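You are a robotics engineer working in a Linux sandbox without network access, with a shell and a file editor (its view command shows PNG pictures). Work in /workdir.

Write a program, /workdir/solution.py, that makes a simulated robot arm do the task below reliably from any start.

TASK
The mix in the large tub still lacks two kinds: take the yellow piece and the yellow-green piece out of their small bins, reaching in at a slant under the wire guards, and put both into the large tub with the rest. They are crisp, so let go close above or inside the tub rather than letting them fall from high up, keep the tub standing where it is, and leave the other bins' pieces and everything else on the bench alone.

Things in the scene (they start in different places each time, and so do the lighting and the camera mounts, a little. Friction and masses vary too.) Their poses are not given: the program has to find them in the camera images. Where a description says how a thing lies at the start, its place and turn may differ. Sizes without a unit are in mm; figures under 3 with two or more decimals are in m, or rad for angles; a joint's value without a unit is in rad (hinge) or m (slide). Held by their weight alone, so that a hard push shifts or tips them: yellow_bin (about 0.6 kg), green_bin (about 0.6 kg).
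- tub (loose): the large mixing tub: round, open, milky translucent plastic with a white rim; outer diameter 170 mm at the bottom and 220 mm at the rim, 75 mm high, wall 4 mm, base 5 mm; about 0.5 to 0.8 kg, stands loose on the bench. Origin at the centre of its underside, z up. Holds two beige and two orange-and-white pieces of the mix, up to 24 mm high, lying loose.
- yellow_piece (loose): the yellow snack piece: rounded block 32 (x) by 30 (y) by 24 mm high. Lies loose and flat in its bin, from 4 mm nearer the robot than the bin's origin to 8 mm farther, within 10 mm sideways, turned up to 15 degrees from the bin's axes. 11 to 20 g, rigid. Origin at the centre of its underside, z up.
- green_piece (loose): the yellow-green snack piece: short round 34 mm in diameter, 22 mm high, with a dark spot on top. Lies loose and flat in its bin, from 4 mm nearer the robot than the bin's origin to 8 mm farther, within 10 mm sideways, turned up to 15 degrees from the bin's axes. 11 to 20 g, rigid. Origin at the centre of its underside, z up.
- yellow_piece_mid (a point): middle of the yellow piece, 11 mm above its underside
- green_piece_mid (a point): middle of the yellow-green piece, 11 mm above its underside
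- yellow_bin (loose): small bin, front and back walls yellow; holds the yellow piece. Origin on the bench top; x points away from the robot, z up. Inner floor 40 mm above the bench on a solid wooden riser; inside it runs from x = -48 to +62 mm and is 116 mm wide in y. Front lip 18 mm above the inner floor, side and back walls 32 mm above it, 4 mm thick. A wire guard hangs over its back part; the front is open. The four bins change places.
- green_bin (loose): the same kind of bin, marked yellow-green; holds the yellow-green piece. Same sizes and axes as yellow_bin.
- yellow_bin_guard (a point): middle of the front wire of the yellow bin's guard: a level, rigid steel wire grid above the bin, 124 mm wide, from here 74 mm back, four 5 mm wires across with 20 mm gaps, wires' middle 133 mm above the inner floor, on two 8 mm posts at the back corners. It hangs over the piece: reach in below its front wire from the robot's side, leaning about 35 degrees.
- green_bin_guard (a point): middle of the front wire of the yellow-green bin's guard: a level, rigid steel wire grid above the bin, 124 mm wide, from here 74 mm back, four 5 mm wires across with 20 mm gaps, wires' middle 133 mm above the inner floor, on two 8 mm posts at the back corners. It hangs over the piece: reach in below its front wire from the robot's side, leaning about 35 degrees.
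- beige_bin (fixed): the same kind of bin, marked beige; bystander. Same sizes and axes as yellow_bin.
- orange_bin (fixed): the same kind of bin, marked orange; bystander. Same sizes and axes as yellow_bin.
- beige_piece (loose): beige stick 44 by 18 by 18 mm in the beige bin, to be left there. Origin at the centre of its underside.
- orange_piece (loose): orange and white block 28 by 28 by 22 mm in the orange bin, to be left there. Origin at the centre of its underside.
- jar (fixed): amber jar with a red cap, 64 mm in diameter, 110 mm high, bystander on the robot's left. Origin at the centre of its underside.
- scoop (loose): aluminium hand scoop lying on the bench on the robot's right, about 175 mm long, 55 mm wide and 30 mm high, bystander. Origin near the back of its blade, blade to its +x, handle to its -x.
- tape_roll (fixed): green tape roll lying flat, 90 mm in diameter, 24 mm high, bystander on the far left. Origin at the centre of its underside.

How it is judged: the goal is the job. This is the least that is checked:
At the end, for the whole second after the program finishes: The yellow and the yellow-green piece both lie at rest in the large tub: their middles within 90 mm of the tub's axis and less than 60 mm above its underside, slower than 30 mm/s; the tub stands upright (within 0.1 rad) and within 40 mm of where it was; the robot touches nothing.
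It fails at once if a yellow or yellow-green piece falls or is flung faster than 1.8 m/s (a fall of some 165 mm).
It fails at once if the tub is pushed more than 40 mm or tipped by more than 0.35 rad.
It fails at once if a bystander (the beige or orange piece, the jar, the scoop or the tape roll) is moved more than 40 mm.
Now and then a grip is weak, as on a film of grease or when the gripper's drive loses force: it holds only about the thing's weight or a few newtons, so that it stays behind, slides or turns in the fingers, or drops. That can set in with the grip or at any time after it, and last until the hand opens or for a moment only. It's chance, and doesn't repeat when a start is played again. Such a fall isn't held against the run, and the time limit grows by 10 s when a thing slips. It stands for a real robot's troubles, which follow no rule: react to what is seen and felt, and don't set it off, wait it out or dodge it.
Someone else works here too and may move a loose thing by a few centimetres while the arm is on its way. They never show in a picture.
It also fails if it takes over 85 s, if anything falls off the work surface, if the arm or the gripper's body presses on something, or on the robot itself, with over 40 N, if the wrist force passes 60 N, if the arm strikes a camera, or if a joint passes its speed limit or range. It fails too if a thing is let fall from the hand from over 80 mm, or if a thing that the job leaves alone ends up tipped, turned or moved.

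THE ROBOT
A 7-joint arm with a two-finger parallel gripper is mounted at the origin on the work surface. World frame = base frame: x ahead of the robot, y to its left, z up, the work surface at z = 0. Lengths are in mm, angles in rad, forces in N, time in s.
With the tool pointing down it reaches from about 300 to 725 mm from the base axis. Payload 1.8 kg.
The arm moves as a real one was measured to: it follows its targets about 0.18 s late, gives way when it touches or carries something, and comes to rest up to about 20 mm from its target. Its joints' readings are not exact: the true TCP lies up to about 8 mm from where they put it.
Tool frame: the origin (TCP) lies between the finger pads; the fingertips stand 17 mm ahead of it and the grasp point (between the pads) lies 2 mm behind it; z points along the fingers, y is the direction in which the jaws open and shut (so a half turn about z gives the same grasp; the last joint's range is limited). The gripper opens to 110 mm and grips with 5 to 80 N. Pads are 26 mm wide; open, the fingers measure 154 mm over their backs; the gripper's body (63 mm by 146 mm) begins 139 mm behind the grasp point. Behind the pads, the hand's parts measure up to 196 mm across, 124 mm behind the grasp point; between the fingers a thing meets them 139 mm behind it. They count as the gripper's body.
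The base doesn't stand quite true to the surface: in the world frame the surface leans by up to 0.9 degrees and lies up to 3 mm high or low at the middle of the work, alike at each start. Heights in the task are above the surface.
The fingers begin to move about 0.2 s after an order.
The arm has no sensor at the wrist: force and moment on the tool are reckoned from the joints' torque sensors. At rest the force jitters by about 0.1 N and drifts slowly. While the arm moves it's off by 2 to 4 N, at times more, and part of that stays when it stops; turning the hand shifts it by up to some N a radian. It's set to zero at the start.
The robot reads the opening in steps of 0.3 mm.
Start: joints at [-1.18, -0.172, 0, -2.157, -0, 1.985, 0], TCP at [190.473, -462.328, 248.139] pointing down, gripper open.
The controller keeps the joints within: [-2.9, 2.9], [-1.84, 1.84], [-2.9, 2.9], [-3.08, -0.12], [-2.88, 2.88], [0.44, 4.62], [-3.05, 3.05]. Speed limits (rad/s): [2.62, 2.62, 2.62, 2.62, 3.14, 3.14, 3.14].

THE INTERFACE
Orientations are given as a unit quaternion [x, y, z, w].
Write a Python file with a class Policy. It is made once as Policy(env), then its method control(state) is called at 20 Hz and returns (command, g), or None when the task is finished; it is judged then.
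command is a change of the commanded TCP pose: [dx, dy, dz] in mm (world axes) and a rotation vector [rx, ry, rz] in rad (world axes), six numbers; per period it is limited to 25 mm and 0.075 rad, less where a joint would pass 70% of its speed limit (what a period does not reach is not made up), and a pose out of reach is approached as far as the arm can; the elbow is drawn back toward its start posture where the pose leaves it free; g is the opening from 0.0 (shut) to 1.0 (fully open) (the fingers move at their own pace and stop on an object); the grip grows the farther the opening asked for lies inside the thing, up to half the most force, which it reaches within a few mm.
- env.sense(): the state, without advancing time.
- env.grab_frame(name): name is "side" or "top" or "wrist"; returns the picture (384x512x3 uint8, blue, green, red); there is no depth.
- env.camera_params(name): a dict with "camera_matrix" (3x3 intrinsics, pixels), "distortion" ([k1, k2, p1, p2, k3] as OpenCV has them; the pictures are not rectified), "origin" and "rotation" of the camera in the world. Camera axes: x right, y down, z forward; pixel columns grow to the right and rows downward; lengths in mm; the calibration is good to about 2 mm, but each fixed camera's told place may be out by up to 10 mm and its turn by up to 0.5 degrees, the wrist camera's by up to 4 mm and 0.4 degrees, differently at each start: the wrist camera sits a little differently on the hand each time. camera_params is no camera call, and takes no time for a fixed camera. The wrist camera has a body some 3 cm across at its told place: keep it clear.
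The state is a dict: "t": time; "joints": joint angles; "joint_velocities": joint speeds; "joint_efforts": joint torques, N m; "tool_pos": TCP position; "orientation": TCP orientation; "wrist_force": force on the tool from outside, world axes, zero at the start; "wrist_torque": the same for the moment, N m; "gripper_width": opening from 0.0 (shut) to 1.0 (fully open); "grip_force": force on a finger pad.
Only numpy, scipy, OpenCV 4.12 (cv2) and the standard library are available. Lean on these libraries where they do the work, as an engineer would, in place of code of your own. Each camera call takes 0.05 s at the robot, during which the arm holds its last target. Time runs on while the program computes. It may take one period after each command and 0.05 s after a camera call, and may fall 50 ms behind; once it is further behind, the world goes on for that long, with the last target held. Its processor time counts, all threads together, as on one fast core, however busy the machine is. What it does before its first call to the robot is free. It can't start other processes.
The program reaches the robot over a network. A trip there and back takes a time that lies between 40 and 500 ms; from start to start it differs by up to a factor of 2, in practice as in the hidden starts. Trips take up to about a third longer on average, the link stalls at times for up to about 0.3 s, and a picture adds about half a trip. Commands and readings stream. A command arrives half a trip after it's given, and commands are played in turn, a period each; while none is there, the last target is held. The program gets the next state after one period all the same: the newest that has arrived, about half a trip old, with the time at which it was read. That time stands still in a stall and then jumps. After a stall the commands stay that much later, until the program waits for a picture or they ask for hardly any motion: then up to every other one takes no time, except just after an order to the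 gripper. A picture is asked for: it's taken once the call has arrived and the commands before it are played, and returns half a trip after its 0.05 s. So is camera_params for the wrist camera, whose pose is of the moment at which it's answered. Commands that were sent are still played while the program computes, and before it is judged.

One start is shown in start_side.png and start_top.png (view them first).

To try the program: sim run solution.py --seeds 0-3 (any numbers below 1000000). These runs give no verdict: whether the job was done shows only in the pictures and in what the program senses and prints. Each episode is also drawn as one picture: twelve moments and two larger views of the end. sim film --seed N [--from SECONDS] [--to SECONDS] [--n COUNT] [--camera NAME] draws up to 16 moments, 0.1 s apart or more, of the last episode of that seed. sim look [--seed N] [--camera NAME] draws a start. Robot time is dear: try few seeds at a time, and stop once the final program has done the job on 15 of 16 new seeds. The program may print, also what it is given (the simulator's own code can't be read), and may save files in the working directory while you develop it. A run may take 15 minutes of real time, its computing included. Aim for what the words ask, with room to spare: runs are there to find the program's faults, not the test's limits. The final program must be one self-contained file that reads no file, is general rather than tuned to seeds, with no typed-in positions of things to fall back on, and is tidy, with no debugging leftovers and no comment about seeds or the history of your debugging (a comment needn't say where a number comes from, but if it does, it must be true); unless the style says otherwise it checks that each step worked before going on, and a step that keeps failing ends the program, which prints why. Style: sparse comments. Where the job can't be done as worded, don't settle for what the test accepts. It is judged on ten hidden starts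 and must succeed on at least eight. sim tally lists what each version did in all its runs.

View /workdir/start_side.png

View /workdir/start_top.png

```bash
cd /workdir; ls -la; sim --help; nproc; python3 -V
```

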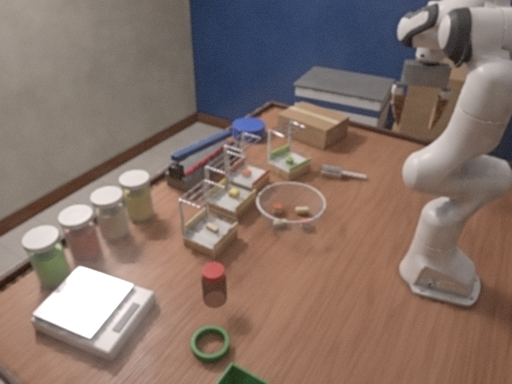

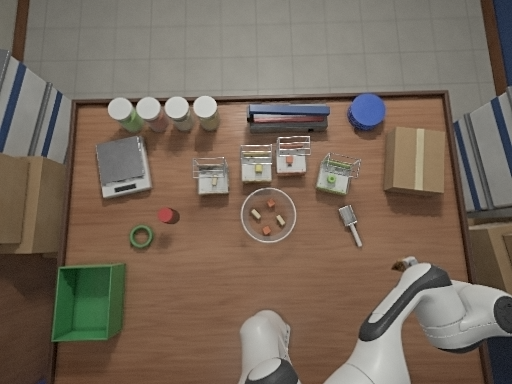

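```text
total 536
drwxr-xr-x  3 agent agent   4096 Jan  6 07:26 .
drwxr-xr-x 23 root  root    4096 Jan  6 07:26 ..
drwxr-xr-x  2 agent agent   4096 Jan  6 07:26 pics
-rw-r--r--  1 agent agent 269550 Jan  1  1970 start_side.png
-rw-r--r--  1 agent agent 262650 Jan  1  1970 start_top.png
usage: sim [-h] {run,look,film,tally} ...

positional arguments:
  {run,look,film,tally}

options:
  -h, --help            show this help message and exit
4
Python 3.13.15
```

```bash
cd /workdir; ls pics; sim run --help; sim look --help; sim film --help; for s in 0 1 2 3; do sim look --seed $s --camera top; done; sim look --seed 0 --camera wrist; ls pics
```

```text
usage: sim run [-h] [--seeds SEEDS] [--film] program

positional arguments:
  program

options:
  -h, --help     show this help message and exit
  --seeds SEEDS
  --film
usage: sim look [-h] [--seed SEED] [--camera CAMERA]

options:
  -h, --help       show this help message and exit
  --seed SEED
  --camera CAMERA
usage: sim film [-h] [--seed SEED] [--from START] [--to STOP] [--n N]
                [--camera CAMERA]

options:
  -h, --help       show this help message and exit
  --seed SEED
  --from START
  --to STOP
  --n N
  --camera CAMERA
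picture: /workdir/pics/look_1.png
picture: /workdir/pics/look_2.png
picture: /workdir/pics/look_3.png
picture: /workdir/pics/look_4.png
picture: /workdir/pics/look_5.png
look_1.png
look_2.png
look_3.png
look_4.png
look_5.png
```

```bash
cd /workdir; python3 -c "
import cv2,numpy as np
ims=[cv2.imread(f'pics/look_{i}.png') for i in range(1,6)]
print([i.shape for i in ims])
c=[cv2.resize(i[100:280,140:400],None,fx=3,fy=3,interpolation=cv2.INTER_CUBIC) for i in ims[:4]]
cv2.imwrite('m.png',np.vstack([np.hstack(c[:2]),np.hstack(c[2:])]))"
```

View /workdir/m.png

View /workdir/pics/look_5.png

```text
[(384, 512, 3), (384, 512, 3), (384, 512, 3), (384, 512, 3), (384, 512, 3)]
```

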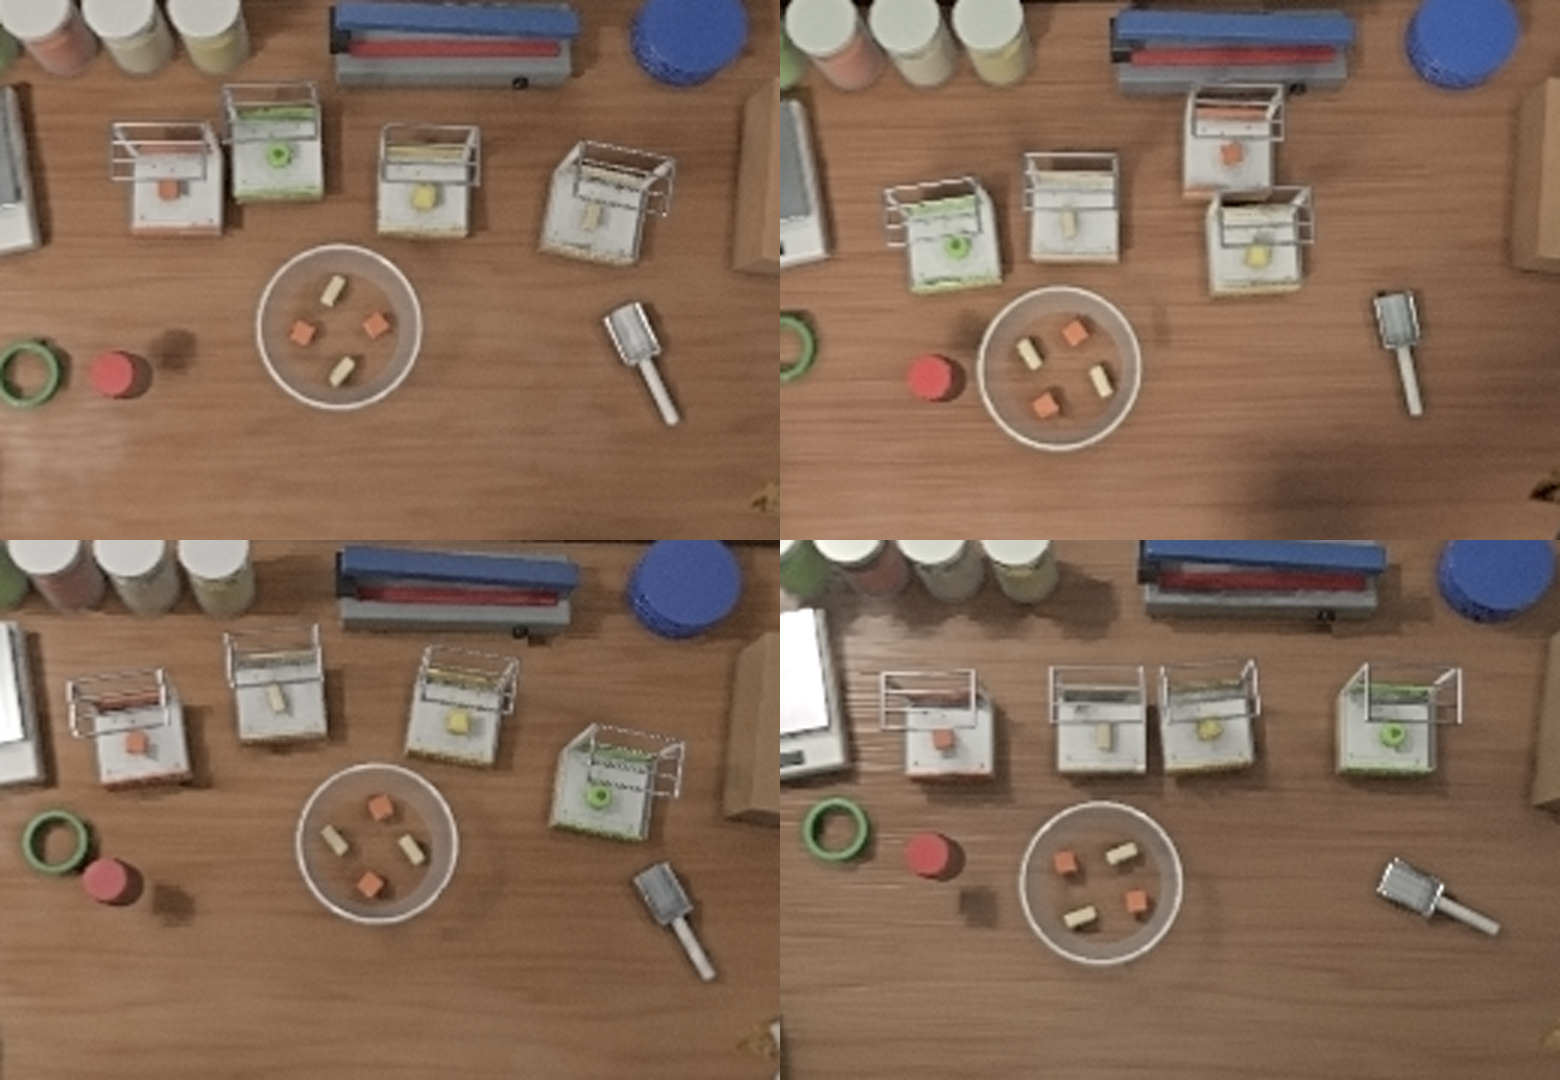

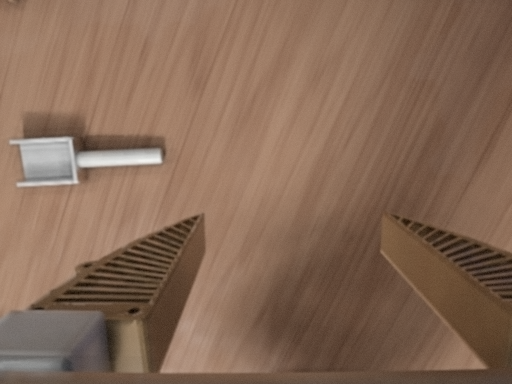

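```bash
cd /workdir; mkdir -p d; cat > p0.py <<'E'
import numpy as np, cv2, pickle, time
from scipy.spatial.transform import Rotation as R
np.set_printoptions(precision=3,suppress=True,linewidth=150)
class Policy:
    def __init__(s,env):
        s.env=env
        st=env.sense(); print(st)
        out={}
        for n in ('top','side','wrist'):
            p=env.camera_params(n); print(n,p, env.sense()['t'])
            out[n]=(env.grab_frame(n),p); print(env.sense()['t'])
        Rt=R.from_quat(st['orientation']).as_matrix(); print(Rt)
        print(Rt.T@(np.array(p['origin'])-st['tool_pos']))
        pickle.dump(out,open(f'd/s_{time.time_ns()}.pkl','wb'))
    def control(s,st): return None
E
sim run p0.py --seeds 0-1; ls d pics
```

```text
seed 0: ran (2.32 s)
  peaks (forces smoothed over 0.04 s; joint_speed as a share of its limit): {'wrist_N': 0.05, 'joint_speed': 0.0}
  printed:
    {'t': 0.0, 'joints': array([-1.18 , -0.172,  0.   , -2.163,  0.   ,  1.985,  0.   ]), 'joint_velocities': array([-0.001, -0.   , -0.001, -0.   ,  0.   ,  0.001,  0.001]), 'joint_efforts': array([  0.216, -27.204,   0.144,  25.914,   0.764,   2.861,   0.061]), 'tool_pos': array([ 189.603, -460.211,  245.662]), 'orientation': array([ 0.831, -0.556, -0.002, -0.001]), 'wrist_force': array([0., 0., 0.]), 'wrist_torque': array([-0.002, -0.001, -0.003]), 'grip_force': 0.0, 'gripper_width': 0.9991221719457014}
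    top {'camera_matrix': array([[295.968,   0.   , 255.308],
           [  0.   , 295.968, 189.636],
           [  0.   ,   0.   ,   1.   ]]), 'distortion': array([0.017, 0.   , 0.   , 0.   , 0.   ]), 'origin': array([ 371.687,   33.908, 1278.232]), 'rotation': array([-0.702,  0.709, -0.049,  0.051])} 0.0
    0.2
    side {'camera_matrix': array([[404.65 ,   0.   , 257.233],
           [  0.   , 404.65 , 190.766],
           [  0.   ,   0.   ,   1.   ]]), 'distortion': array([-0.098,  0.   ,  0.   ,  0.   ,  0.   ]), 'origin': array([ -5.054, 935.855, 822.637]), 'rotation': array([-0.249,  0.848, -0.452,  0.118])} 0.2
    0.5167
    wrist {'camera_matrix': array([[369.736,   0.   , 259.198],
           [  0.   , 369.736, 193.95 ],
           [  0.   ,   0.   ,   1.   ]]), 'distortion': array([-0.04,  0.  ,  0.  ,  0.  ,  0.  ]), 'origin': array([ 235.261, -517.062,  449.047]), 'rotation': array([-0.193,  0.975,  0.105, -0.021])} 0.675
    0.9417
    [[ 0.381 -0.925 -0.002]
     [-0.925 -0.381  0.005]
     [-0.005  0.    -1.   ]]
    [  68.945  -20.56  -203.73 ]
seed 1: ran (2.09 s)
  peaks (forces smoothed over 0.04 s; joint_speed as a share of its limit): {'wrist_N': 0.05, 'joint_speed': 0.0}
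  printed:
    {'t': 0.0, 'joints': array([-1.18 , -0.172,  0.   , -2.163,  0.   ,  1.985, -0.   ]), 'joint_velocities': array([-0.001, -0.   ,  0.001,  0.001,  0.001,  0.001,  0.001]), 'joint_efforts': array([  0.221, -27.168,   0.161,  25.956,   0.796,   2.875,   0.06 ]), 'tool_pos': array([ 189.604, -460.214,  245.657]), 'orientation': array([ 0.831, -0.556, -0.002, -0.001]), 'wrist_force': array([0., 0., 0.]), 'wrist_torque': array([ 0.003, -0.007,  0.002]), 'grip_force': 0.0, 'gripper_width': 0.9991221719457014}
    top {'camera_matrix': array([[295.968,   0.   , 255.308],
           [  0.   , 295.968, 189.636],
           [  0.   ,   0.   ,   1.   ]]), 'distortion': array([0.017, 0.   , 0.   , 0.   , 0.   ]), 'origin': array([ 349.453,   45.908, 1296.443]), 'rotation': array([-0.698,  0.712, -0.05 ,  0.057])} 0.0
    0.1667
    side {'camera_matrix': array([[404.65 ,   0.   , 257.233],
           [  0.   , 404.65 , 190.766],
           [  0.   ,   0.   ,   1.   ]]), 'distortion': array([-0.098,  0.   ,  0.   ,  0.   ,  0.   ]), 'origin': array([ -5.194, 949.699, 837.602]), 'rotation': array([-0.23 ,  0.855, -0.448,  0.126])} 0.1667
    0.3917
    wrist {'camera_matrix': array([[369.736,   0.   , 259.198],
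           [  0.   , 369.736, 193.95 ],
           [  0.   ,   0.   ,   1.   ]]), 'distortion': array([-0.04,  0.  ,  0.  ,  0.  ,  0.  ]), 'origin': array([ 235.264, -517.061,  449.049]), 'rotation': array([-0.193,  0.975,  0.105, -0.021])} 0.5
    0.7417
    [[ 0.381 -0.925 -0.002]
     [-0.925 -0.381  0.005]
     [-0.005 -0.    -1.   ]]
    [  68.944  -20.563 -203.736]
2 run
d:
s_1799220669674832995.pkl
s_1799220669878661079.pkl

pics:
look_1.png
look_2.png
look_3.png
look_4.png
look_5.png
```

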